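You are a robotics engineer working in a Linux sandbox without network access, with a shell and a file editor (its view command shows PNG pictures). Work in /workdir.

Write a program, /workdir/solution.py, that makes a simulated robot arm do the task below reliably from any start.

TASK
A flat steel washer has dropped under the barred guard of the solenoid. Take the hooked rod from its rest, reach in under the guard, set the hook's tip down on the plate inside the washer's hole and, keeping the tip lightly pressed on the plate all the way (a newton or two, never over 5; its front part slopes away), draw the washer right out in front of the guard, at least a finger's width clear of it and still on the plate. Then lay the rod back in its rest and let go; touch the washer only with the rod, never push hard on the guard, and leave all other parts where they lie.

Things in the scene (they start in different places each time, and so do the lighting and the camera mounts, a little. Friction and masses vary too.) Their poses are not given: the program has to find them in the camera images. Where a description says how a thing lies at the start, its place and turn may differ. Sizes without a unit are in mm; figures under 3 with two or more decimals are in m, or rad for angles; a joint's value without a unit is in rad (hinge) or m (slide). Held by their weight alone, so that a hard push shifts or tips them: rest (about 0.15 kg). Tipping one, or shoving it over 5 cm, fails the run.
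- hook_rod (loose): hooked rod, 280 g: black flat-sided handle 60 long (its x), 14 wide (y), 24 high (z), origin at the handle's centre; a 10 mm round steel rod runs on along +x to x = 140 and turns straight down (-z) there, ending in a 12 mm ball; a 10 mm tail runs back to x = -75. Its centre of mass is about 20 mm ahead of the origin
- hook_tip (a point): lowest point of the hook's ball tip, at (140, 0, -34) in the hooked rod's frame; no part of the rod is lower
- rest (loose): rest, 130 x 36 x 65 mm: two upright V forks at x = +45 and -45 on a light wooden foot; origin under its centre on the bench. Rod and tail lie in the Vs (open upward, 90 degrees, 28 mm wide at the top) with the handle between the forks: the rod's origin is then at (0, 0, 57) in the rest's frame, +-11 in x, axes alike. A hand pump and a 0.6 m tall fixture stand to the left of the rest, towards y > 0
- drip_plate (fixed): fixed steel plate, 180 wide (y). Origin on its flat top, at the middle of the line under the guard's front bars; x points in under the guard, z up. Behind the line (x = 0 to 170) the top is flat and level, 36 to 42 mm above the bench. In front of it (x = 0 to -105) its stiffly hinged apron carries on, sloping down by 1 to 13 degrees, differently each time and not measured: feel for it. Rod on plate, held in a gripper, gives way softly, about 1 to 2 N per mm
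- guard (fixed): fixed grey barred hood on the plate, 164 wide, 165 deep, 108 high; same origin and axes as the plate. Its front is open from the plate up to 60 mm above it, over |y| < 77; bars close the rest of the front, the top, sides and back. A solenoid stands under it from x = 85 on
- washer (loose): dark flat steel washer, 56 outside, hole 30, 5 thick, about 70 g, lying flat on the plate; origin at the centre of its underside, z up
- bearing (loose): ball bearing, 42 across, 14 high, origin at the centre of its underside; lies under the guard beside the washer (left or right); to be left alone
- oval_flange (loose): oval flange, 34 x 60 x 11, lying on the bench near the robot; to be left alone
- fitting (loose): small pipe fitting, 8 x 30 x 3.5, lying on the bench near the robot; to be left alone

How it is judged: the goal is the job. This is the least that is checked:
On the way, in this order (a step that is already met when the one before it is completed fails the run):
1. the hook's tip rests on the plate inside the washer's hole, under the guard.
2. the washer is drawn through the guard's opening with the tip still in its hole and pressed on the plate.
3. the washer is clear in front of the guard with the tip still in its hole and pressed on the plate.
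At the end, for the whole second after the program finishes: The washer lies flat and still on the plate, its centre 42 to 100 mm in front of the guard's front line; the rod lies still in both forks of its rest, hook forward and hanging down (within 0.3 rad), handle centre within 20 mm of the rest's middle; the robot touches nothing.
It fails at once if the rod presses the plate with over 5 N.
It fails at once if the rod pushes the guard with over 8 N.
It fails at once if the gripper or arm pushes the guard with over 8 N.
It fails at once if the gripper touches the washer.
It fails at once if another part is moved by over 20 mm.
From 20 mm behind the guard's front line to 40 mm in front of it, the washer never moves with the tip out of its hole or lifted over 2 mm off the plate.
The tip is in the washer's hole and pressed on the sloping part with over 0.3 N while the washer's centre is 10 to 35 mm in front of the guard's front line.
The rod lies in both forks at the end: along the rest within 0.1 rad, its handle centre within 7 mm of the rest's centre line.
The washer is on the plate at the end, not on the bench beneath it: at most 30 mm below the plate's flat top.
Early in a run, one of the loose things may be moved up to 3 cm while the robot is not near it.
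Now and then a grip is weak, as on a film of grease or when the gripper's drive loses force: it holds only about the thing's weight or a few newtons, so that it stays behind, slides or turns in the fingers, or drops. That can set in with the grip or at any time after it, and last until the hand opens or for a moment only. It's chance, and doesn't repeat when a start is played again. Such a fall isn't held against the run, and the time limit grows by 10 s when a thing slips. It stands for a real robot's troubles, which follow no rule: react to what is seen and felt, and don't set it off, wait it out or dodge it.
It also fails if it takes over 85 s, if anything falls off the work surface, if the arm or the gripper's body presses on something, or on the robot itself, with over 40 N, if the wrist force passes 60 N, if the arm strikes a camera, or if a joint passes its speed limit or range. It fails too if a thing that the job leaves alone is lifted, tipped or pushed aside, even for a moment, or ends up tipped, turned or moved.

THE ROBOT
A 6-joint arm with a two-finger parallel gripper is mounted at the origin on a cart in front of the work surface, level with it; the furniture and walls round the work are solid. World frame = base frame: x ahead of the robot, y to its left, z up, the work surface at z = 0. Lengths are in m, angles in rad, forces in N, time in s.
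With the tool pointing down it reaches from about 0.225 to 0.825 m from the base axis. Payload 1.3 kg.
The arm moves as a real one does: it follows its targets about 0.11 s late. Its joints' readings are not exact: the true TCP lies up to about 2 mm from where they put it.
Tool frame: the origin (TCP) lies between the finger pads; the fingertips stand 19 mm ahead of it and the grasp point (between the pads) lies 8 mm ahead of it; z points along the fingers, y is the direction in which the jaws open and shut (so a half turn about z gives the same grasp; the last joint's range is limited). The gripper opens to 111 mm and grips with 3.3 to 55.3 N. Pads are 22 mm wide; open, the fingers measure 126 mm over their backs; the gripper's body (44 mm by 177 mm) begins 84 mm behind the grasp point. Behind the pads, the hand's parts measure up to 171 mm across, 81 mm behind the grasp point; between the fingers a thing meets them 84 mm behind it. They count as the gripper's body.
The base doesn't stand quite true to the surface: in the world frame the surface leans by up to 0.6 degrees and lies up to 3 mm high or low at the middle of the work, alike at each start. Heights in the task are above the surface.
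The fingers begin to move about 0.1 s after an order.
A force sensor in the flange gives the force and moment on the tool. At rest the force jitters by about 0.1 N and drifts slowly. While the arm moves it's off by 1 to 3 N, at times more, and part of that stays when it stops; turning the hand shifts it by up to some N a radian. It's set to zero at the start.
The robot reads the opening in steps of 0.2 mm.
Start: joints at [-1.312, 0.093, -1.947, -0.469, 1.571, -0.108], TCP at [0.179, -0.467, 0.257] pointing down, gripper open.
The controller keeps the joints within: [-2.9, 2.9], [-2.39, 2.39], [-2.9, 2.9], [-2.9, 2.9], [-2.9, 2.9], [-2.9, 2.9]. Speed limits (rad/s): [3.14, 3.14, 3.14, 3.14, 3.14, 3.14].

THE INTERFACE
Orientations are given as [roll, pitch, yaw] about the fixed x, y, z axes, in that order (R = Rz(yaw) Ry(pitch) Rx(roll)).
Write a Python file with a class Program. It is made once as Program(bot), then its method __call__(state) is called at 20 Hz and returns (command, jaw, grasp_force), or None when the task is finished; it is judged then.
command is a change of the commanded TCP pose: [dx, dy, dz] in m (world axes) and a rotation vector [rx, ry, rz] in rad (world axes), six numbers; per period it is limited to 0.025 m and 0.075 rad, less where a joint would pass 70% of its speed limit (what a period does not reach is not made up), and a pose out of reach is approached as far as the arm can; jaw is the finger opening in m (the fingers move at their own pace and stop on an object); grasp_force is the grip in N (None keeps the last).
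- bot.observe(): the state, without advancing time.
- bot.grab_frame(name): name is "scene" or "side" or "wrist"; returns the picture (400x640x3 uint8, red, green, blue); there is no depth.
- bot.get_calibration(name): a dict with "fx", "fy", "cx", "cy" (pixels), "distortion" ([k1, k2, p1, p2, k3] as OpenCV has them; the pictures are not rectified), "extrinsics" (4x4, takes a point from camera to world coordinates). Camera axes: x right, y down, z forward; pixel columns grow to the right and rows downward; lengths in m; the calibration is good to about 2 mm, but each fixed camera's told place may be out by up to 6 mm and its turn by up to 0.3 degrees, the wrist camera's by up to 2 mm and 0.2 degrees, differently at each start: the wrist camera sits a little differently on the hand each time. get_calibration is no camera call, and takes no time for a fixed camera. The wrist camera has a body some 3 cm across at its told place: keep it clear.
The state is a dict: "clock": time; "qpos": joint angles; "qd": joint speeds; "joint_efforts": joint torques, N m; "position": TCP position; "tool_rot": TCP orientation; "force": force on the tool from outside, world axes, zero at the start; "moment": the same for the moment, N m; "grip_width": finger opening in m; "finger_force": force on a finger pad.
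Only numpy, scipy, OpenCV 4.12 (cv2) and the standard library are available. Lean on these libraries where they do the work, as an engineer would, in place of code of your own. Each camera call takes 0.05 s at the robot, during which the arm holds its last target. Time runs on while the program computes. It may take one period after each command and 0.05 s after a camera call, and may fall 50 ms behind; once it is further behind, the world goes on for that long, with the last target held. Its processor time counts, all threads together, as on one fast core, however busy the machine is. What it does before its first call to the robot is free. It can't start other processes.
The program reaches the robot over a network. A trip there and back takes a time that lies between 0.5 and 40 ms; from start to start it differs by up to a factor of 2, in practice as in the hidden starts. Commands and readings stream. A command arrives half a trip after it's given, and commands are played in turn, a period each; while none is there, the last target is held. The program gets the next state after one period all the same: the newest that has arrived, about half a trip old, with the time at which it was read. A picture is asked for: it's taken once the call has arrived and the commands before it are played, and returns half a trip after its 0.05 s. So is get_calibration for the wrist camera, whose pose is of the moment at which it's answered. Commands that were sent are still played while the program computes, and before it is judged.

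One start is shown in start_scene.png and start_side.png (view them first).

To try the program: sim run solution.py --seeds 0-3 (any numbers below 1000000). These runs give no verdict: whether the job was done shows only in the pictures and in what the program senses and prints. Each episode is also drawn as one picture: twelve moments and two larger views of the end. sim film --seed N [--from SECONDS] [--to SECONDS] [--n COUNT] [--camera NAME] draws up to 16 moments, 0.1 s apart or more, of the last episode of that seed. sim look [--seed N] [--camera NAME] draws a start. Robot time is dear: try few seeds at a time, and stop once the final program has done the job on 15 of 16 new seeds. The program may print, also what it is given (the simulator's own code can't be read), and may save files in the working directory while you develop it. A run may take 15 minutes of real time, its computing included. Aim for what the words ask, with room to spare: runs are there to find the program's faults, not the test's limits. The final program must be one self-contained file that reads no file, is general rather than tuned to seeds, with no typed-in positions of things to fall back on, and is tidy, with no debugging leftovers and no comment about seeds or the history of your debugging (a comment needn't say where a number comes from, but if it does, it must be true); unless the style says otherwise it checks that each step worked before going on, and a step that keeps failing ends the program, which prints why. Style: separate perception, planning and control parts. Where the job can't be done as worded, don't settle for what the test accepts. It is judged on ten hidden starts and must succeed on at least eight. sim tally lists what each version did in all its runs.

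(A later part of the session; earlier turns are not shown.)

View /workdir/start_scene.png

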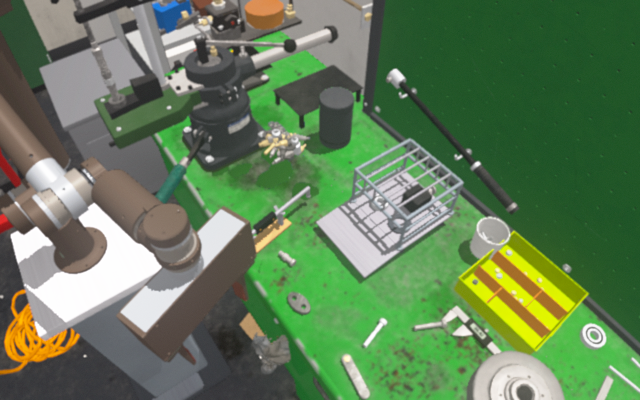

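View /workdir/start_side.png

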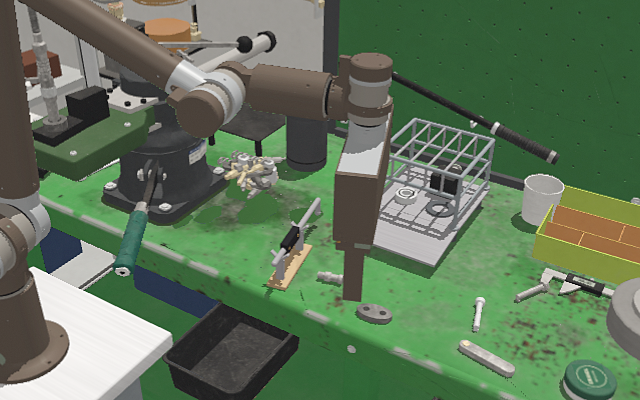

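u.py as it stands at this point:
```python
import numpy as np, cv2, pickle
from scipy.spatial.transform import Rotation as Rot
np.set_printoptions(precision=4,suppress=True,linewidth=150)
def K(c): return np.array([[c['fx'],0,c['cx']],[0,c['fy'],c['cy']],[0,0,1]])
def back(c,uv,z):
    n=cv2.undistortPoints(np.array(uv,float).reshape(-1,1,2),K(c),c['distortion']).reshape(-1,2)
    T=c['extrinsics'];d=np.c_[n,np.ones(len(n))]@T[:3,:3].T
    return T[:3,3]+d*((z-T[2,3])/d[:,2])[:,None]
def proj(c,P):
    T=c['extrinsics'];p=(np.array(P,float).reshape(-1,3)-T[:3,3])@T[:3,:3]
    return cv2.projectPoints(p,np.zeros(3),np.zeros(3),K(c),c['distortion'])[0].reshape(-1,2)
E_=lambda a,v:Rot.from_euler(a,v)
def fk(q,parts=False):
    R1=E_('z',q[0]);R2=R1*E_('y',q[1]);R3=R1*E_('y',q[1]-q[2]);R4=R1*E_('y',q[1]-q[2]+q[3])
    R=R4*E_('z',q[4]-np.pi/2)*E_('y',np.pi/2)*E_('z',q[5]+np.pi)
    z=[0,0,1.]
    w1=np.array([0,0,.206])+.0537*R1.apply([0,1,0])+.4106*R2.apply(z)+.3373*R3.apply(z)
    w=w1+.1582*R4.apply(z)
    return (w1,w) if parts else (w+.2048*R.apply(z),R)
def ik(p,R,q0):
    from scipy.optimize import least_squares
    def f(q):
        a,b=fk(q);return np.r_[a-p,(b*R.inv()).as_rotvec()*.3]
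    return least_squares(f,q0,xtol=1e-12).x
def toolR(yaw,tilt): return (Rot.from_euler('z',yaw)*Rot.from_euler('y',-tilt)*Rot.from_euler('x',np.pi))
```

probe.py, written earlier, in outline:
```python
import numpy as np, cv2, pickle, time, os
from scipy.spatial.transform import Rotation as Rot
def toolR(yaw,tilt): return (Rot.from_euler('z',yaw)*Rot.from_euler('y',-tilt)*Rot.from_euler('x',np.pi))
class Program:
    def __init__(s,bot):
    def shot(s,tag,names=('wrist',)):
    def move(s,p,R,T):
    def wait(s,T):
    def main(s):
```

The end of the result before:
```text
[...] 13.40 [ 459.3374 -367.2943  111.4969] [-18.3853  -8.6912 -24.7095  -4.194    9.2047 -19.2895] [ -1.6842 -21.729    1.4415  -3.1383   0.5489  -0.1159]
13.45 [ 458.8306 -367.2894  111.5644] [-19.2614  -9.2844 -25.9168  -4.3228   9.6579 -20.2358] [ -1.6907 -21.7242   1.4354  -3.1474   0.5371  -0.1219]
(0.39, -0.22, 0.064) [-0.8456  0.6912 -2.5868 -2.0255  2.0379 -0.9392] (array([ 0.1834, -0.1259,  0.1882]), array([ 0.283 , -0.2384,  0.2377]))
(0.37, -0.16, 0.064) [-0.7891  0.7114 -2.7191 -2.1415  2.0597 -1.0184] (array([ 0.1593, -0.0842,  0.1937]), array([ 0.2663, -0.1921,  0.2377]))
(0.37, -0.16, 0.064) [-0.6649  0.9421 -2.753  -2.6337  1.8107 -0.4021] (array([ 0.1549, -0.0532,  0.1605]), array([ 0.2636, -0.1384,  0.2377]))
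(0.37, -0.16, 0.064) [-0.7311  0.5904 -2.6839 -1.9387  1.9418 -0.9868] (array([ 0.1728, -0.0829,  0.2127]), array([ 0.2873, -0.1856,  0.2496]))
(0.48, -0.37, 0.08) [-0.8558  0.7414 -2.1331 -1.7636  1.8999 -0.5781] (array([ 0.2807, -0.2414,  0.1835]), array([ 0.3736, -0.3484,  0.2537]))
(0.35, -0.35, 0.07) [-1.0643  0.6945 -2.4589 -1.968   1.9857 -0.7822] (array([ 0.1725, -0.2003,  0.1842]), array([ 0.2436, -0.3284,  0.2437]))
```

```bash
cd /workdir; cat >> u.py <<'E'
def plot(fn,panels,W=1400,H=170):
    out=[];cols=[(200,0,0),(0,0,220),(0,140,0),(0,140,220),(160,0,160),(0,0,0)]
    t0=min(np.min(t) for _,c in panels for t,y in c);t1=max(np.max(t) for _,c in panels for t,y in c)
    for name,c in panels:
        im=np.full((H,W,3),255,np.uint8);lo=min(np.nanmin(y) for t,y in c);hi=max(np.nanmax(y) for t,y in c)+1e-9
        X=lambda t:50+(np.array(t)-t0)/(t1-t0)*(W-60);Y=lambda y:H-12-(np.array(y)-lo)/(hi-lo)*(H-24)
        st=10**np.floor(np.log10((hi-lo)/2.5));st*=[1,2,5][int((hi-lo)/st>8)+int((hi-lo)/st>16)]
        for v in np.arange(np.ceil(lo/st)*st,hi,st):
            cv2.line(im,(50,int(Y(v))),(W,int(Y(v))),(225,)*3);cv2.putText(im,'%.4g'%round(v,6),(2,int(Y(v))+4),0,.38,(0,0,0))
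        for v in np.arange(np.ceil(t0),t1,1 if t1-t0<45 else 2):
            cv2.line(im,(int(X(v)),0),(int(X(v)),H),(225,)*3);cv2.putText(im,'%d'%v,(int(X(v)),H-2),0,.35,(0,0,0))
        for k,(t,y) in enumerate(c): cv2.polylines(im,[np.c_[X(t),Y(np.nan_to_num(y))].astype(np.int32)],False,cols[k%6],1,cv2.LINE_AA)
        cv2.putText(im,name,(60,14),0,.5,(0,0,0));im[-1]=0;out.append(im)
    cv2.imwrite(fn,np.vstack(out))
E
cat > an.py <<'E'
from u import *
sh,log=pickle.load(open('d/q0.pkl','rb'))
import probe
class B:
    def observe(s):return log[0]
    def grab_frame(s,n):pass
    def get_calibration(s,n):pass
import builtins
probe.pickle=type('x',(),{'dump':staticmethod(lambda *a:0)});probe.open=lambda *a:0
P=probe.Program(B());q=np.array([-1.312,0.093,-1.947,-0.469,1.571,-0.108]);p,R=fk(q);QC=[]
for c in P.g:
    p=p+c[:3];R=Rot.from_rotvec(c[3:])*R;q=ik(p,R,q);QC.append(q)
QC=np.array(QC);t=np.array([s['clock'] for s in log])[:len(QC)];Q=np.array([s['qpos'] for s in log])[:len(QC)];Ef=np.array([s['joint_efforts'] for s in log])[:len(QC)]
pickle.dump((t,QC,Q,Ef),open('d/j.pkl','wb'))
ref=np.array([np.interp(t-.18,t,QC[:,j]) for j in range(6)]).T
pan=[]
for j in range(1,5):
    pan+=[('err%d mrad, vel/50'%(j+1),[(t,(ref-Q)[:,j]*1e3),(t,np.gradient(QC[:,j])*400)]),('eff',[(t,Ef[:,j])])]
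plot('d/m.png',pan,H=140)
print(t[:12],Q[:12,3],Ef[:12,3],QC[:12,3])
E
python3 an.py
```

View /workdir/d/m.png

```text
saved 1
[0.     0.2167 0.2667 0.3167 0.3667 0.4167 0.4667 0.5167 0.5667 0.6167 0.6667 0.7167] [-0.4594 -0.4594 -0.4594 -0.4594 -0.4594 -0.4599 -0.4633 -0.469  -0.4762 -0.4835 -0.4922 -0.5035] [-1.6409 -1.6286 -1.6299 -1.7021 -2.483  -3.2008 -3.2713 -3.1158 -2.8846 -2.9968 -3.16   -3.1589] [-0.4691 -0.4696 -0.471  -0.4737 -0.4778 -0.4838 -0.4917 -0.5017 -0.514  -0.5286 -0.5455 -0.5648]
```

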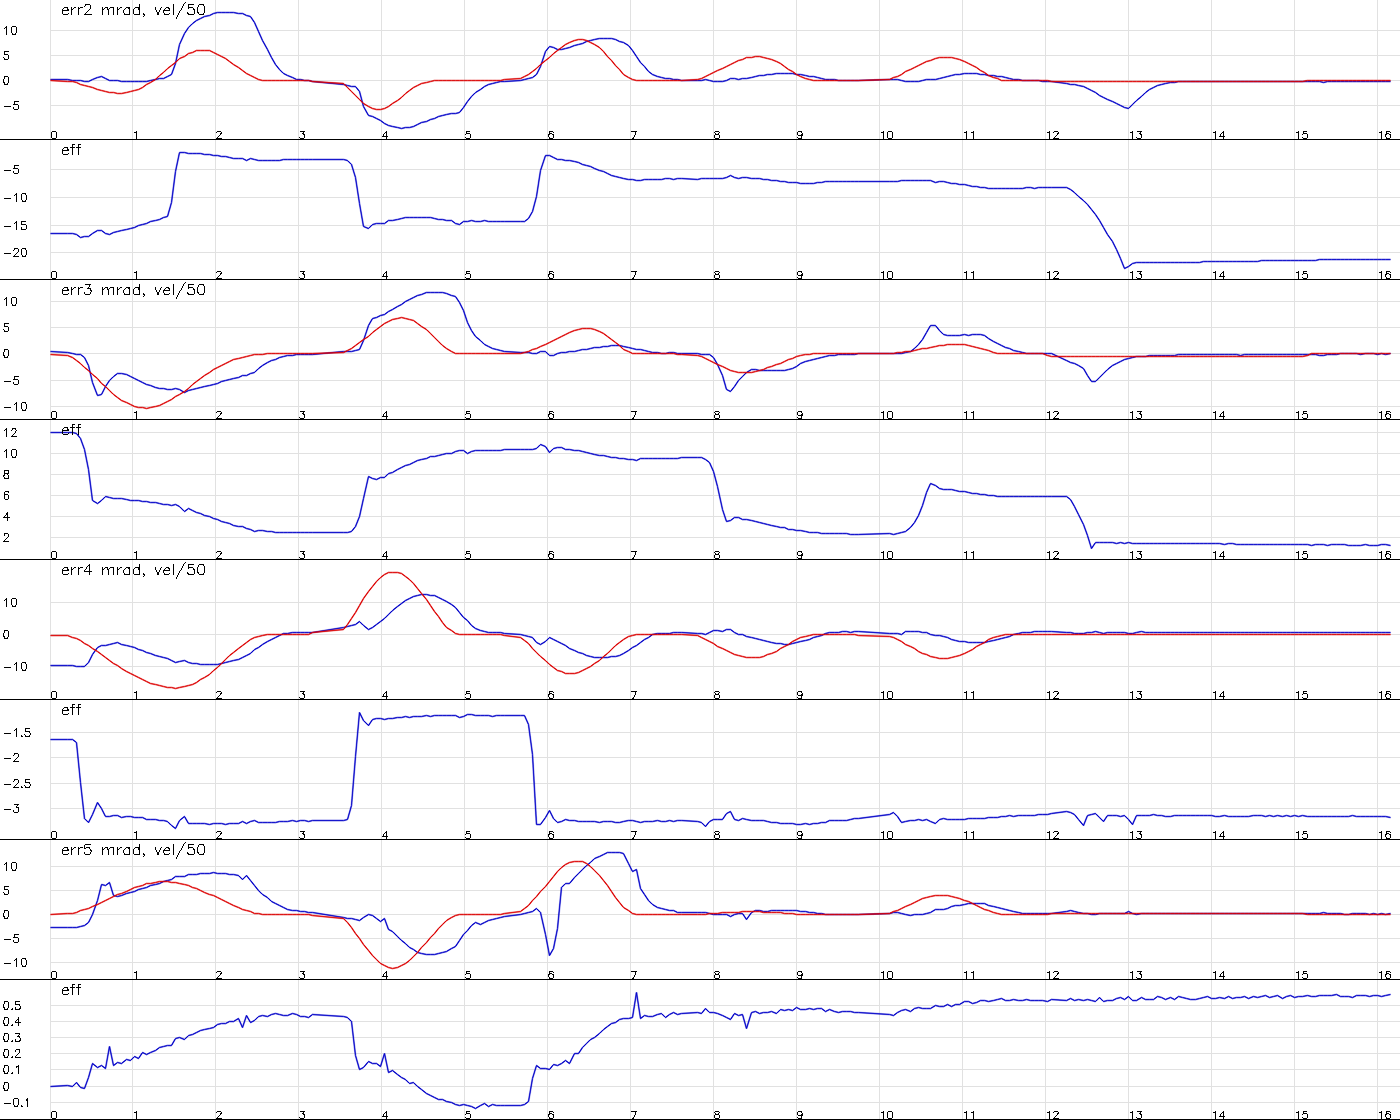

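```bash
cd /workdir; python3 -c "
from u import *
sh,log=pickle.load(open('d/q0.pkl','rb'))
g={(x[0],x[1]):x[2][:,:,::-1] for x in sh}
z=lambda a,f:cv2.resize(a,None,fx=f,fy=f,interpolation=cv2.INTER_CUBIC)
cv2.imwrite('d/m.png',np.hstack([z(g['guard','wrist'][0:290,170:480],3.5),z(g['rest','wrist'][0:290,140:270],3.5)]))
cv2.imwrite('d/m2.png',np.hstack([z(g['guard2','side'][100:260,330:510],6),z(g['start','side'][150:310,240:320],6)]))
"
```

View /workdir/d/m.png

View /workdir/d/m2.png

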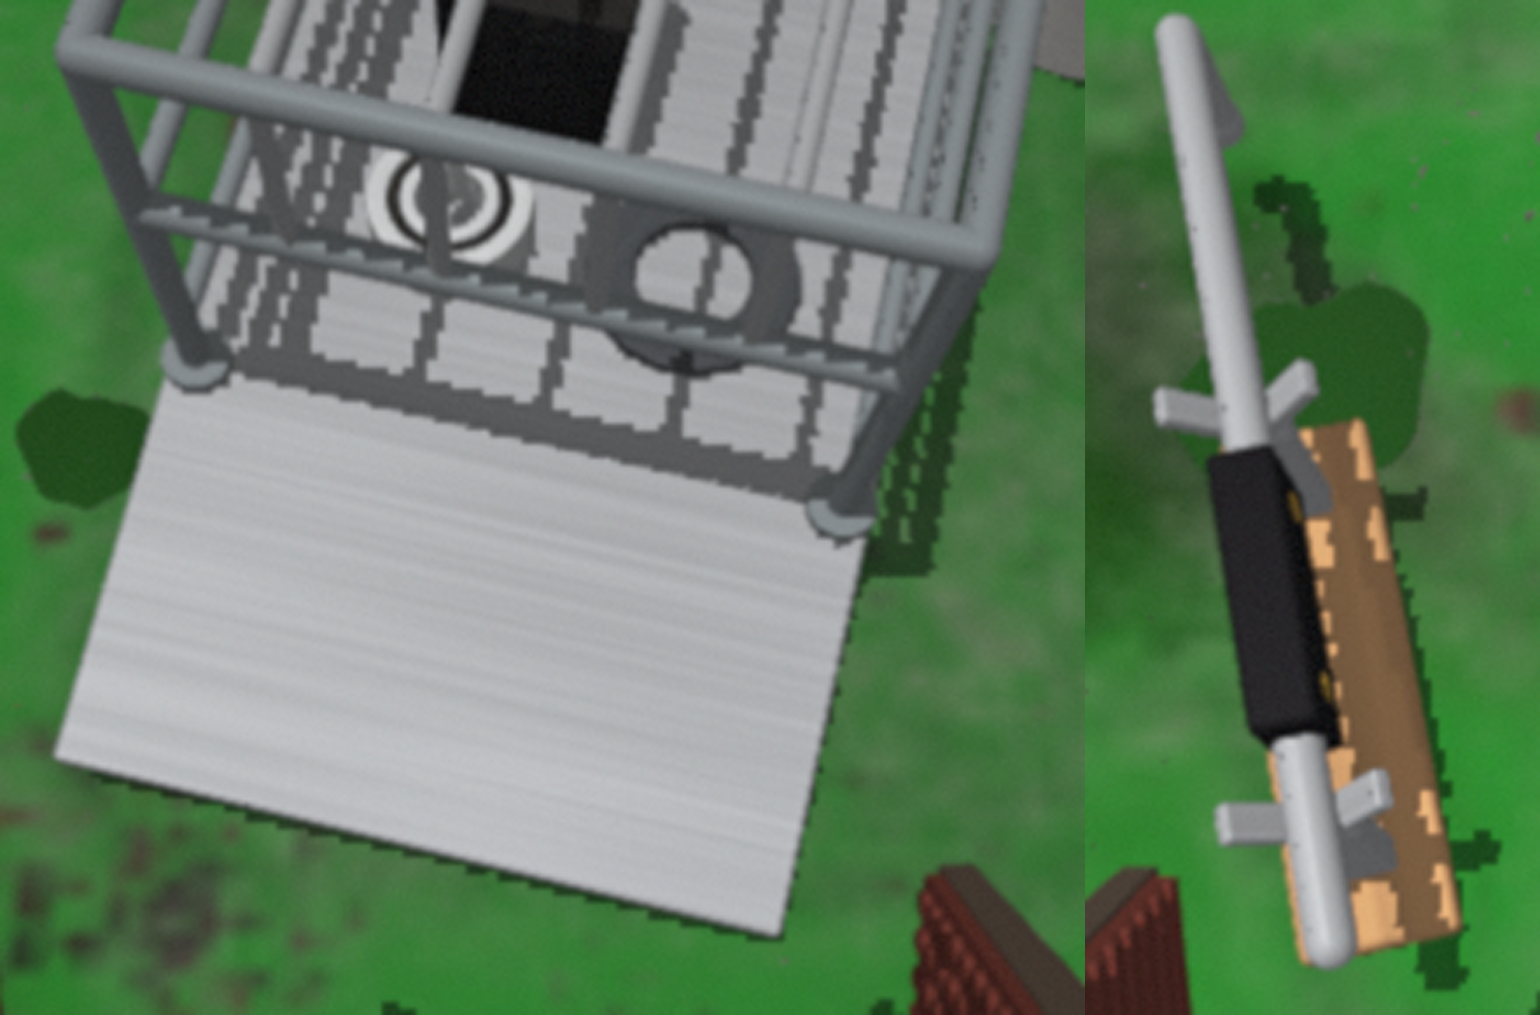

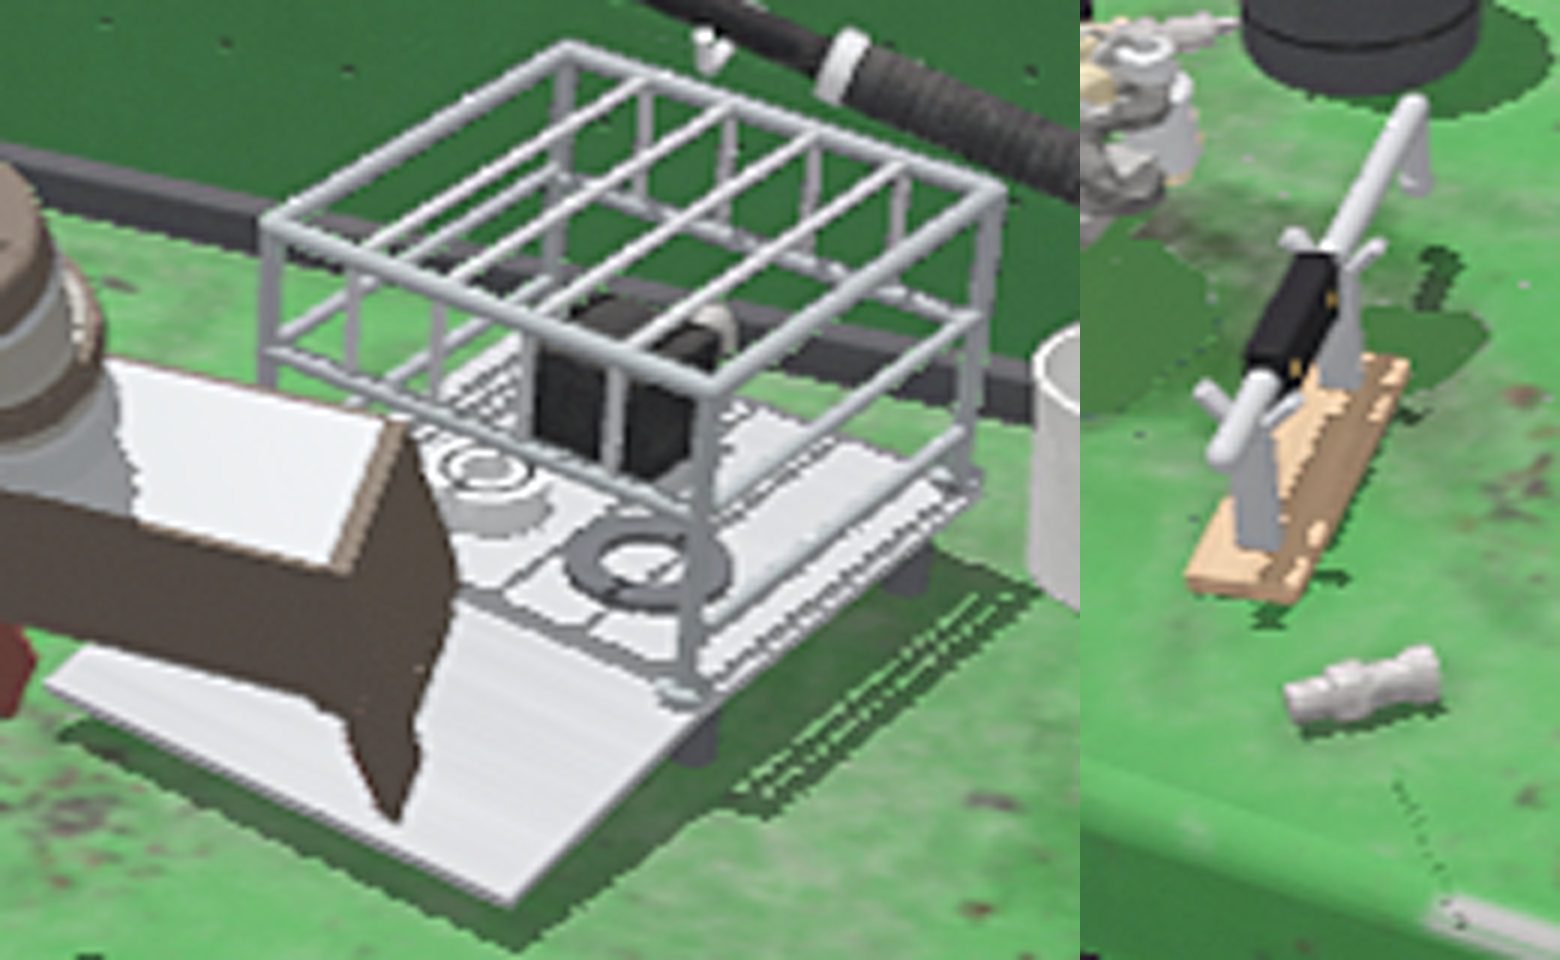

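```bash
cd /workdir; cat > an.py <<'E'
from u import *
q0=np.array([-0.8558,0.7414,-2.1331,-1.7636,1.8999,-0.5781])
for tip,yaw in [((.61,-.39,.04),-.2),((.50,-.37,.03),-.2),((.61,-.33,.04),.25),((.50,-.36,.03),.25),((.48,-.3,.03),-.3)]:
  for name,v,w in [('flat',(-1,0,0),0),('13',(-1,0,-.23),0),('down',(0,0,-1),0),('pitch',(0,0,0),1)]:
    Rz=E_('z',yaw);R=toolR(yaw,np.radians(32));p=np.array(tip)+Rz.apply([-.129,0,.041])
    q=ik(p,R,q0);dR=Rot.from_rotvec(Rz.apply([0,-w*1e-3,0]))
    q2=ik(np.array(tip)+dR.apply(p-tip)+Rz.apply(v)*1e-3,dR*R,q)
    print(tip,yaw,name,(q2-q)*1e3)
sh,log=pickle.load(open('d/q0.pkl','rb'))
g={(x[0],x[1]):x for x in sh}
def tri(obs):
    A=np.zeros((3,3));B=np.zeros(3)
    for k,uv in obs:
        c=g[k][3];o=c['extrinsics'][:3,3];v=back(c,[uv],0)[0]-o;v/=np.linalg.norm(v);M=np.eye(3)-np.outer(v,v);A+=M;B+=M@o
    return np.linalg.solve(A,B)
print(tri([(('guard','wrist'),(170+975/3.5,245/3.5)),(('guard2','side'),(330+712/6,100+385/6))]))
print(tri([(('guard','wrist'),(170+75/3.5,45/3.5)),(('guard2','side'),(330+270/6,100+222/6))]))
E
python3 an.py
```

```text
(0.61, -0.39, 0.04) -0.2 flat [-1.1852 -0.8122 -2.7848 -1.617   0.5299 -1.1183]
(0.61, -0.39, 0.04) -0.2 13 [-1.1852 -0.1706 -2.7412 -2.2149  0.5299 -1.1183]
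(0.61, -0.39, 0.04) -0.2 down [-0.      2.7835  0.193  -2.5906  0.     -0.    ]
(0.61, -0.39, 0.04) -0.2 pitch [-0.254   0.8854 -0.3317 -2.0311  0.6501  0.0436]
(0.5, -0.37, 0.03) -0.2 flat [-1.7423 -0.3989 -2.4762 -1.4134  0.6902 -1.7321]
(0.5, -0.37, 0.03) -0.2 13 [-1.7423  0.4554 -2.4153 -2.2067  0.6902 -1.7321]
(0.5, -0.37, 0.03) -0.2 down [ 0.      3.703   0.2694 -3.4337 -0.      0.    ]
(0.5, -0.37, 0.03) -0.2 pitch [-0.3733  1.233  -0.2862 -2.187   0.8117 -0.0605]
(0.61, -0.33, 0.04) 0.25 flat [-1.6859 -0.929  -1.7002  0.1295  0.4198 -1.8648]
(0.61, -0.33, 0.04) 0.25 13 [-1.6859 -0.3408 -1.7177 -0.4762  0.4198 -1.8648]
(0.61, -0.33, 0.04) 0.25 down [-0.      2.5554 -0.0716 -2.627  -0.      0.    ]
(0.61, -0.33, 0.04) 0.25 pitch [-0.3615  0.6409 -0.3216 -1.3068  0.9726 -0.1401]
(0.5, -0.36, 0.03) 0.25 flat [-1.9739 -0.8676 -1.0203  1.0319  0.259  -2.2875]
(0.5, -0.36, 0.03) 0.25 13 [-1.9739 -0.199  -1.0577  0.326   0.259  -2.2875]
(0.5, -0.36, 0.03) 0.25 down [ 0.      2.9058 -0.1571 -3.0629 -0.      0.    ]
(0.5, -0.36, 0.03) 0.25 pitch [-0.4233  0.6423 -0.2464 -0.9251  1.0244 -0.3401]
(0.48, -0.3, 0.03) -0.3 flat [-1.6645  1.0246 -2.8272 -3.3914  0.7647 -1.5485]
(0.48, -0.3, 0.03) -0.3 13 [-1.6645  2.1403 -2.7097 -4.3896  0.7647 -1.5485]
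(0.48, -0.3, 0.03) -0.3 down [-0.      4.8274  0.5147 -4.3128  0.     -0.    ]
(0.48, -0.3, 0.03) -0.3 pitch [-0.3564  1.891  -0.2259 -2.9268  0.6617 -0.0614]
[ 0.5969 -0.4567  0.1373]
[ 0.6488 -0.2909  0.1285]
```

```bash
cd /workdir; mkdir -p src; cat > src/a_head.py <<'E'
"""Draw a washer out from under a barred guard with a hooked rod, then put the rod back.

Perception fits the parts' known shapes to the pictures, planning turns the poses found into
hand poses, control moves the arm, and Program runs the steps and checks each of them.
Units are m, rad, N and s.
"""
from collections import deque, namedtuple

import cv2
import numpy as np
from scipy.ndimage import map_coordinates
from scipy.optimize import least_squares, lsq_linear
from scipy.spatial.transform import Rotation

cv2.setNumThreads(1)

# ======================================================================================
# Geometry
# ======================================================================================
EX, EY, EZ = np.eye(3)

HANDLE_HALF = np.array([0.030, 0.007, 0.012])
ROD_RADIUS, BALL_RADIUS = 0.005, 0.006
ROD_TAIL = np.array([-0.075, 0.0, 0.0])
ROD_BEND = np.array([0.140, 0.0, 0.0])
ROD_BALL = np.array([0.140, 0.0, -0.028])
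ROD_SEAT = 0.057                                  # height of the rod's axis in the rest
FOOT_HALF = np.array([0.065, 0.018, 0.004])
FORK_X = 0.045
PLATE_HALF_WIDTH, PLATE_HEIGHT, APRON_LENGTH = 0.090, 0.039, 0.105
POST_Y, FRAME_Z, LINTEL_Z, GUARD_DEPTH = 0.082, 0.104, 0.063, 0.161
FRAME_RADIUS, BAR_RADIUS = 0.004, 0.003
OPENING_HALF_WIDTH = 0.077
WASHER_RADIUS, HOLE_RADIUS, WASHER_HEIGHT = 0.028, 0.015, 0.005
BEARING_RADIUS, BEARING_HEIGHT = 0.021, 0.014


def pose(position=(0.0, 0.0, 0.0), yaw=0.0, pitch=0.0, roll=0.0):
    """4x4 transform with R = Rz(yaw) Ry(pitch) Rx(roll)."""
    T = np.eye(4)
    T[:3, :3] = Rotation.from_euler("xyz", [roll, pitch, yaw]).as_matrix()
    T[:3, 3] = position
    return T


def apply(T, points):
    return np.asarray(points, float) @ T[:3, :3].T + T[:3, 3]


def inverse(T):
    return np.linalg.inv(T)


def shifted(T, offset):
    """T moved by an offset in world axes."""
    return pose(offset) @ T


def heading(T):
    return np.arctan2(T[1, 0], T[0, 0])


def turn_between(A, B):
    """Rotation vector, in world axes, that takes A's axes to B's."""
    return Rotation.from_matrix(B[:3, :3] @ A[:3, :3].T).as_rotvec()


def unit(v):
    return v / np.maximum(np.linalg.norm(v, axis=-1, keepdims=True), 1e-12)


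class Plate(namedtuple("Plate", "frame slope")):
    """The plate's frame, which is also the guard's, and the apron's slope."""

    def height(self, x):
        """Height of the surface at x, in the plate's frame."""
        return np.minimum(x, 0.0) * np.tan(self.slope)

    def local(self, points):
        return apply(inverse(self.frame), points)


class StepFailed(Exception):
    """A step did not have the result it should have."""


E
cat > src/b_perc.py <<'E'
# ======================================================================================
# Perception
# ======================================================================================
BLUE, DARK, WOOD, NOT_GREEN = range(4)            # channels in which outlines are sought
BENCH_CENTRE, BENCH_REACH = (0.53, -0.30), 0.27   # the part of the bench that is searched


class View:
    """One calibrated picture."""

    def __init__(self, image, calibration):
        self.frame = np.array(calibration["extrinsics"], float)
        self.eye = self.frame[:3, 3]
        self.focal = np.array([calibration["fx"], calibration["fy"]])
        self.centre = np.array([calibration["cx"], calibration["cy"]])
        self.distortion = np.array(calibration["distortion"], float)
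        self.rgb = image.astype(np.float32)
        r, g, b = cv2.split(cv2.GaussianBlur(self.rgb, (0, 0), 0.6))
        self.grey = (r + g + b) / 3
        self.channels = np.stack([b, -60 * np.log(self.grey + 20), r - g, (r + b) / 2 - g])

    def project(self, points):
        """Pixels of world points (cv2.projectPoints is too slow here: it adds a Jacobian)."""
        p = (np.asarray(points) - self.eye) @ self.frame[:3, :3]
        n = np.clip(p[..., :2] / np.maximum(p[..., 2:], 1e-3), -1.2, 1.2)
        x, y = n[..., 0], n[..., 1]
        k1, k2, p1, p2, k3 = self.distortion
        r2 = x * x + y * y
        radial = 1 + r2 * (k1 + r2 * (k2 + r2 * k3))
        n = np.stack([x * radial + 2 * p1 * x * y + p2 * (r2 + 2 * x * x),
                      y * radial + 2 * p2 * x * y + p1 * (r2 + 2 * y * y)], -1)
        return n * self.focal + self.centre

    def contains(self, pixels, margin=2):
        size = np.array(self.grey.shape[::-1])
        return np.all((pixels >= margin) & (pixels < size - 1 - margin), axis=-1)

    def sample(self, picture, points, outside=0.0):
        """Values of a picture-sized array at a 2-D grid of world points."""
        pixels = self.project(points).astype(np.float32)
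        return cv2.remap(picture, pixels, None, cv2.INTER_LINEAR, borderValue=outside)

    def materials(self):
        """Soft masks of the materials that can be told by colour."""
        r, g, b = cv2.split(self.rgb + 4)
        top = np.maximum(np.maximum(r, g), b)
        saturation = 1 - np.minimum(np.minimum(r, g), b) / top
        level = np.median(g[g > 1.25 * np.maximum(r, b)]) if np.any(g > 1.25 * top / 1.26) else 128
        return {
            "steel": ramp(saturation, 0.28, 0.16) * ramp(top / level, 0.45, 0.8),
            "black": ramp(top / level, 0.55, 0.35) * ramp(g / np.maximum(r, b), 1.3, 1.1),
            "wood": ramp(r / g, 1.05, 1.14) * ramp(g / b, 1.1, 1.22) * ramp(top / level, 0.45, 0.7),
            "bench": ramp(g / np.maximum(r, b), 1.08, 1.3),
        }


def ramp(value, zero_at, one_at):
    return np.clip((value - zero_at) / (one_at - zero_at), 0, 1).astype(np.float32)


# ---- Rough search: flat patches of known material, tried at every place and heading ----
Patch = namedtuple("Patch", "material weight x y z")     # x and y are (from, to)

PLATE_PATCHES = [
    Patch("steel", 2.0, (-0.100, -0.005), (-0.086, 0.086), 0.033),
    Patch("steel", 0.5, (0.0, 0.160), (-0.086, 0.086), 0.039),
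    Patch("bench", 0.5, (-0.130, -0.110), (-0.090, 0.090), 0.027),
    Patch("bench", 0.5, (-0.105, -0.020), (0.095, 0.115), 0.033),
    Patch("bench", 0.5, (-0.105, -0.020), (-0.115, -0.095), 0.033),
]
FOOT_PATCHES = [
    Patch("wood", 1.5, (-0.065, 0.065), (-0.018, 0.018), 0.006),
    Patch("wood", -1.5, (-0.085, 0.085), (0.022, 0.040), 0.006),
    Patch("wood", -1.5, (-0.085, 0.085), (-0.040, -0.022), 0.006),
]
SEATED_ROD_PATCHES = [
    Patch("black", 1.0, (-0.030, 0.030), (-0.007, 0.007), ROD_SEAT),
    Patch("steel", 1.0, (0.034, 0.142), (-0.004, 0.004), ROD_SEAT),
    Patch("steel", 0.4, (-0.076, -0.034), (-0.004, 0.004), ROD_SEAT),
    Patch("bench", 0.3, (0.070, 0.142), (0.010, 0.020), ROD_SEAT),
    Patch("bench", 0.3, (0.070, 0.142), (-0.020, -0.010), ROD_SEAT),
]


def search(views, patches, centre, reach, yaws, cell):
    """Best (x, y, yaw) of a patch model within reach of centre, and its score (1 = perfect)."""
    extent = max(np.hypot(np.abs(p.x).max(), np.abs(p.y).max()) for p in patches)
    k, n = int(extent / cell) + 1, int(reach / cell)
    axis = np.arange(-n - k, n + k + 1) * cell
    gx, gy = np.meshgrid(centre[0] + axis, centre[1] + axis)
    masks = [v.materials() for v in views]
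    layers = {}
    for key in {(p.material, p.z) for p in patches}:
        grid = np.dstack([gx, gy, np.full_like(gx, key[1])])
        layers[key] = sum(v.sample(m[key[0]], grid) for v, m in zip(views, masks)) / len(views)
    kx, ky = np.meshgrid(axis[n:n + 2 * k + 1], axis[n:n + 2 * k + 1])
    best = (-np.inf, None)
    for yaw in yaws:
        u, v = kx * np.cos(yaw) + ky * np.sin(yaw), ky * np.cos(yaw) - kx * np.sin(yaw)
        kernels = dict.fromkeys(layers, 0)
        for p in patches:
            depth = np.minimum(np.minimum(u - p.x[0], p.x[1] - u), np.minimum(v - p.y[0], p.y[1] - v))
            area = ramp(depth, -cell / 2, cell / 2)
            kernels[p.material, p.z] = kernels[p.material, p.z] + area * (p.weight / area.sum())
        score = sum(cv2.matchTemplate(layers[key], kernels[key], cv2.TM_CCORR) for key in layers)
        _, top, _, (i, j) = cv2.minMaxLoc(score)
        if top > best[0]:
            best = (top, np.array([gx[j + k, i + k], gy[j + k, i + k], yaw]))
    return best[1], best[0] / sum(max(p.weight, 0) for p in patches)


# ---- Outlines: rows of (point, tangent, outward direction, channel, visible) ----
def outline(points, tangents, outward, channel, visible=True):
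    rows = np.empty((len(points), 11))
    rows[:, :3], rows[:, 3:6], rows[:, 6:9] = points, tangents, outward
    rows[:, 9], rows[:, 10] = channel, visible
    return rows


def straight_edge(a, b, outward, channel, count, visible=True):
    a, b = np.asarray(a, float), np.asarray(b, float)
    along = (np.arange(count)[:, None] + 0.5) / count
    return outline(a + along * (b - a), unit(b - a), outward, channel, visible)


def bar_outline(a, b, radius, eye, channel, count):
    a, b = np.asarray(a, float), np.asarray(b, float)
    side = unit(np.cross(b - a, eye - a))
    return np.vstack([straight_edge(a + s * radius, b + s * radius, s, channel, count)
                      for s in (side, -side)])


def cap_outline(centre, radius, direction, eye, channel, count=7):
    """The part of a ball's outline that lies towards a direction."""
    ray = unit(eye - centre)
    u = unit(direction - ray * (direction @ ray))
    v = np.cross(ray, u)
    angle = np.linspace(-1.0, 1.0, count)[:, None]
    outward = np.cos(angle) * u + np.sin(angle) * v
    return outline(centre + radius * outward, np.cos(angle) * v - np.sin(angle) * u, outward, channel)


def box_outline(centre, half, eye, channel, counts):
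    """A box's edges; those between a face that is seen and one that is not are visible."""
    rows, axes, e = [], np.eye(3), eye - centre
    for i, j, k in ((0, 1, 2), (1, 2, 0), (2, 0, 1)):
        for sj, sk in ((1, 1), (1, -1), (-1, 1), (-1, -1)):
            middle = centre + sj * half[j] * axes[j] + sk * half[k] * axes[k]
            run = 0.85 * half[i] * axes[i]
            visible = (sj * e[j] > half[j]) != (sk * e[k] > half[k])
            rows.append(straight_edge(middle - run, middle + run, sj * axes[j] + sk * axes[k],
                                      channel, counts[i], visible))
    return np.vstack(rows)


def circle_outline(radius, z, sign, channel, count):
    angle = np.linspace(0, 2 * np.pi, count, endpoint=False)[:, None]
    radial = np.cos(angle) * EX + np.sin(angle) * EY
    return outline(radius * radial + z * EZ, np.cross(EZ, radial), sign * radial, channel)


def rod_outline(eye):
    handle = box_outline(np.zeros(3), HANDLE_HALF - 0.0004, eye, DARK, (12, 4, 4))
    return np.vstack([
        handle,
        bar_outline((0.056, 0, 0), ROD_BEND, ROD_RADIUS, eye, BLUE, 16),
        bar_outline(ROD_TAIL, (-0.058, 0, 0), ROD_RADIUS, eye, BLUE, 4),
        cap_outline(ROD_BEND, ROD_RADIUS, unit(EX + 0.3 * EZ), eye, BLUE),
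        cap_outline(ROD_TAIL, ROD_RADIUS, -EX, eye, BLUE),
    ])


def foot_outline(eye):
    return box_outline(FOOT_HALF[2] * EZ, FOOT_HALF, eye, WOOD, (20, 8, 1))


def plate_outline(eye, slope):
    front = -APRON_LENGTH * np.array([np.cos(slope), 0, np.sin(slope)])
    side = PLATE_HALF_WIDTH * EY
    rows = [straight_edge(front - side, front + side, -EX, BLUE, 24)]
    for s in (1, -1):
        rows.append(straight_edge(front + s * side, 0.15 * front + s * side, s * EY, BLUE, 14))
        post = straight_edge((0, s * POST_Y, 0.015), (0, s * POST_Y, FRAME_Z), s * EY, NOT_GREEN, 14)
        rail = straight_edge((0, s * POST_Y, FRAME_Z), (0.06, s * POST_Y, FRAME_Z), s * EY, NOT_GREEN, 8)
        for bar in (post, rail):
            across = unit(np.cross(bar[0, 3:6], eye - bar[0, :3]))
            bar[:, :3] += FRAME_RADIUS * across * np.sign(s * across[1])
            rows.append(bar)
    return np.vstack(rows)


def guard_bars():
    """The guard's bars as (from, to, radius)."""
    y, z, d = POST_Y, FRAME_Z, GUARD_DEPTH
    bars = [((0, -y, z), (0, y, z), FRAME_RADIUS), ((0, -y, LINTEL_Z), (0, y, LINTEL_Z), BAR_RADIUS)]
    for s in (y, -y):
        bars += [((0, s, 0), (0, s, z), FRAME_RADIUS), ((0, s, z), (d, s, z), FRAME_RADIUS),
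                 ((0, s, LINTEL_Z), (d, s, LINTEL_Z), BAR_RADIUS), ((0, s, 0.022), (d, s, 0.022), BAR_RADIUS)]
    for s in y * np.array([-0.6, -0.2, 0.2, 0.6]):
        bars += [((0, s, LINTEL_Z), (0, s, z), BAR_RADIUS), ((0, s, z), (d, s, z), BAR_RADIUS)]
    return bars


def hidden_by(view, frame, bars):
    """Mask of the pixels that some bars, given in a frame, cover."""
    mask = np.zeros(view.grey.shape, np.uint8)
    for a, b, radius in bars:
        points = apply(frame, np.linspace(a, b, 6))
        widths = 2 * (radius + 0.001) * view.focal[0] / np.linalg.norm(points - view.eye, axis=1)
        pixels = view.project(points).round().astype(int)
        for p, q, width in zip(pixels, pixels[1:], widths):
            cv2.line(mask, tuple(p), tuple(q), 1, int(width + 1.5))
    return mask.astype(np.float32)


# ---- Fine fit: move a model until its outline lies on the pictures' edges ----
Fit = namedtuple("Fit", "params support")    # support: share of the outline that found its edge


def find_edges(view, T, rows, reach, hidden):
    """For each outline row: the strongest falling edge across it, its normal, and two flags."""
    points = apply(T, rows[:, :3])
    pixels = view.project(points)
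    tangent = unit(view.project(points + 1e-3 * rows[:, 3:6] @ T[:3, :3].T) - pixels)
    outward = view.project(points + 1e-3 * rows[:, 6:9] @ T[:3, :3].T) - pixels
    normal = tangent[:, ::-1] * (1, -1)
    normal *= np.sign(np.sum(normal * outward, axis=1, keepdims=True))
    steps = np.arange(-reach - 1, reach + 1.01, 0.5)
    line = pixels[:, None] + steps[:, None] * normal[:, None]
    channel = np.broadcast_to(rows[:, 9:10], line.shape[:2])
    values = map_coordinates(view.channels, [channel, line[..., 1], line[..., 0]], order=1, mode="nearest")
    fall = values[:, :-2] - values[:, 2:]
    peak = 1 + np.argmax((fall * (1 - 0.4 * (steps[1:-1] / reach) ** 2))[:, 1:-1], axis=1)
    before, top, after = (fall[np.arange(len(rows)), peak + i] for i in (-1, 0, 1))
    refine = np.clip(0.5 * (after - before) / np.maximum(2 * top - before - after, 1e-6), -1, 1)
    edges = pixels + (steps[peak + 1] + 0.5 * refine)[:, None] * normal
    seen = (rows[:, 10] > 0) & view.contains(pixels)
    if hidden is not None:
        seen &= map_coordinates(hidden, pixels.T[::-1], order=0, mode="nearest") == 0
    return edges, normal, seen, seen & (top > 3.0)


def fit_outline(views, place, shape, start, spread, reaches, hidden=None):
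    """Fit parameters: place(params) is the model's pose, shape(eye, params) its outline.

    spread says how far each parameter is expected from its start; reaches are the
    shrinking search distances, in pixels, of the successive rounds.
    """
    start, spread = np.array(start, float), np.array(spread, float)
    params, hidden = start, hidden or [None] * len(views)
    for reach in reaches:
        T = place(params)
        blocks, count = [], 0
        for view, mask in zip(views, hidden):
            eye = apply(inverse(T), view.eye)
            rows = shape(eye, params)
            edges, normal, seen, found = find_edges(view, T, rows, reach, mask)
            count += seen.sum()

            def offsets(p):
                pixels = view.project(apply(place(p), shape(eye, p)[found, :3]))
                return np.sum((pixels - edges[found]) * normal[found], axis=1)

            base = offsets(params)
            slopes = [(offsets(params + step) - base) / 0.01 for step in np.diag(0.01 * spread)]
            blocks.append(np.column_stack(slopes + [base]))
        system = np.vstack(blocks)
        if len(system) < 8:
            return Fit(params, 0.0)
        A = np.vstack([system[:, :-1], np.eye(len(start))])
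        b = np.concatenate([system[:, -1], (params - start) / spread])
        solution = least_squares(lambda d: A @ d + b, np.zeros(len(start)), jac=lambda d: A.copy(),
                                 loss="cauchy", f_scale=max(0.7, reach / 4), ftol=1e-4)
        params = params + solution.x * spread
    return Fit(params, np.sum(np.abs(solution.fun[:len(system)]) < 1.2) / count)


def upright(params):
    return pose(params[:3], params[3])


def checked(fit, least, what):
    if fit.support < least:
        raise StepFailed(f"{what} does not match the pictures ({fit.support:.0%} of its outline)")
    return fit.params


# ---- The parts ----
def survey(views):
    """Rough frames of the plate and of the rest, from the fixed cameras."""
    yaws = np.arange(-0.9, 0.91, 0.075)
    frames = []
    for what, patches, z in (("plate", PLATE_PATCHES, PLATE_HEIGHT),
                             ("rest", FOOT_PATCHES + SEATED_ROD_PATCHES, 0.0)):
        (x, y, yaw), score = search(views, patches, BENCH_CENTRE, BENCH_REACH, yaws, 0.005)
        if score < 0.25:
            raise StepFailed(f"the {what} is not to be seen on the bench")
        frames.append(pose((x, y, z), yaw))
    return frames


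def look_near(view, patches, frame):
    """Place and heading of a patch model, sought around where it was last seen."""
    yaws = heading(frame) + np.arange(-0.32, 0.33, 0.04)
    return search([view], patches, frame[:2, 3], 0.05, yaws, 0.003)[0]


def find_plate(views, rough):
    x, y, yaw = look_near(views[0], PLATE_PATCHES[:1] + PLATE_PATCHES[2:], rough)
    fit = fit_outline(views, upright, lambda eye, p: plate_outline(eye, p[4]),
                      [x, y, PLATE_HEIGHT, yaw, 0.12], [0.01, 0.01, 0.005, 0.05, 0.1], (14, 8, 4, 3))
    params = checked(fit, 0.55, "the plate")
    return Plate(upright(params), params[4])


def find_rest(views, rough):
    x, y, yaw = look_near(views[-1], FOOT_PATCHES, rough)
    fit = fit_outline(views, upright, lambda eye, p: foot_outline(eye),
                      [x, y, rough[2, 3], yaw], [0.01, 0.01, 0.003, 0.1], (12, 6, 3, 3))
    return upright(checked(fit, 0.35, "the rest"))


def find_seated_rod(views, rest):
    x, y, yaw = look_near(views[-1], SEATED_ROD_PATCHES, rest)
    fit = fit_outline(views, upright, lambda eye, p: rod_outline(eye),
                      [x, y, rest[2, 3] + ROD_SEAT, yaw], [0.01, 0.01, 0.003, 0.05], (9, 5, 3, 3))
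    return upright(checked(fit, 0.55, "the rod in its rest"))


E
cat > t1.py <<'E'
from u import *
import time
exec(open('src/a_head.py').read());exec(open('src/b_perc.py').read())
def draw(v,T,rows,im=None,f=3):
    if im is None: im=cv2.resize(v.rgb[:,:,::-1].astype(np.uint8),None,fx=f,fy=f,interpolation=cv2.INTER_CUBIC)
    for p in v.project(apply(T,rows[rows[:,10]>0,:3])): cv2.circle(im,tuple(((p+.5)*f-.5).round().astype(int)),2,(0,0,255),-1)
    return im
if __name__=='__main__':
    sh,log=pickle.load(open('d/q0.pkl','rb'))
    g={(x[0],x[1]):View(x[2],x[3]) for x in sh}
    _fo=fit_outline
    def fit_outline(*a,**k):
        t=time.time();r=_fo(*a,**k);print('  fit',r,time.time()-t);return r
    t=time.time();P,R=survey([g['start','scene'],g['start','side']]);print(P[:3,3],heading(P),R[:3,3],heading(R),time.time()-t)
    vs=[g['guard','wrist'],g['guard3','wrist']]
    for v in vs: find_plate([v],P)
    pl=find_plate(vs,P)
    vr=[g['rest0','wrist'],g['rest','wrist']]
    find_seated_rod(vr[1:],R)
    rest=find_rest(vr,R);rod=find_seated_rod(vr,rest)
    ims=[]
    for v in vs:
        im=draw(v,pl.frame,plate_outline(pl.local(v.eye),pl.slope))
        m=cv2.resize(hidden_by(v,pl.frame,guard_bars()),None,fx=3,fy=3)>.5;im[m,2]=np.minimum(im[m,2].astype(int)+50,255);ims.append(im[:950,420:1500])
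    v=vr[1];im=draw(v,rod,rod_outline(apply(inverse(rod),v.eye)));im=draw(v,rest,foot_outline(apply(inverse(rest),v.eye)),im)
    cv2.imwrite('d/m.png',np.hstack([ims[0],im[:950,400:800]]));cv2.imwrite('d/m2.png',ims[1])
E
python3 t1.py
```

View /workdir/d/m.png

```text
[ 0.6   -0.38   0.039] -0.2250000000000004 [ 0.455 -0.175  0.   ] 0.22499999999999928 0.21569466590881348
  fit Fit(params=array([ 0.614 , -0.3764,  0.0379, -0.253 ,  0.2002]), support=np.float64(0.9772727272727273)) 0.037127017974853516
  fit Fit(params=array([ 0.6148, -0.3769,  0.0352, -0.2501,  0.1577]), support=np.float64(0.9615384615384616)) 0.02566981315612793
  fit Fit(params=array([ 0.6145, -0.3767,  0.0359, -0.2505,  0.1634]), support=np.float64(0.9272727272727272)) 0.04170966148376465
  fit Fit(params=array([ 0.4673, -0.1695,  0.0498,  0.2337]), support=np.float64(0.776595744680851)) 0.03392171859741211
  fit Fit(params=array([ 0.4613, -0.1725,  0.0006,  0.2389]), support=np.float64(0.673469387755102)) 0.04043221473693848
  fit Fit(params=array([ 0.4642, -0.1704,  0.0497,  0.2344]), support=np.float64(0.7445255474452555)) 0.05756831169128418
```

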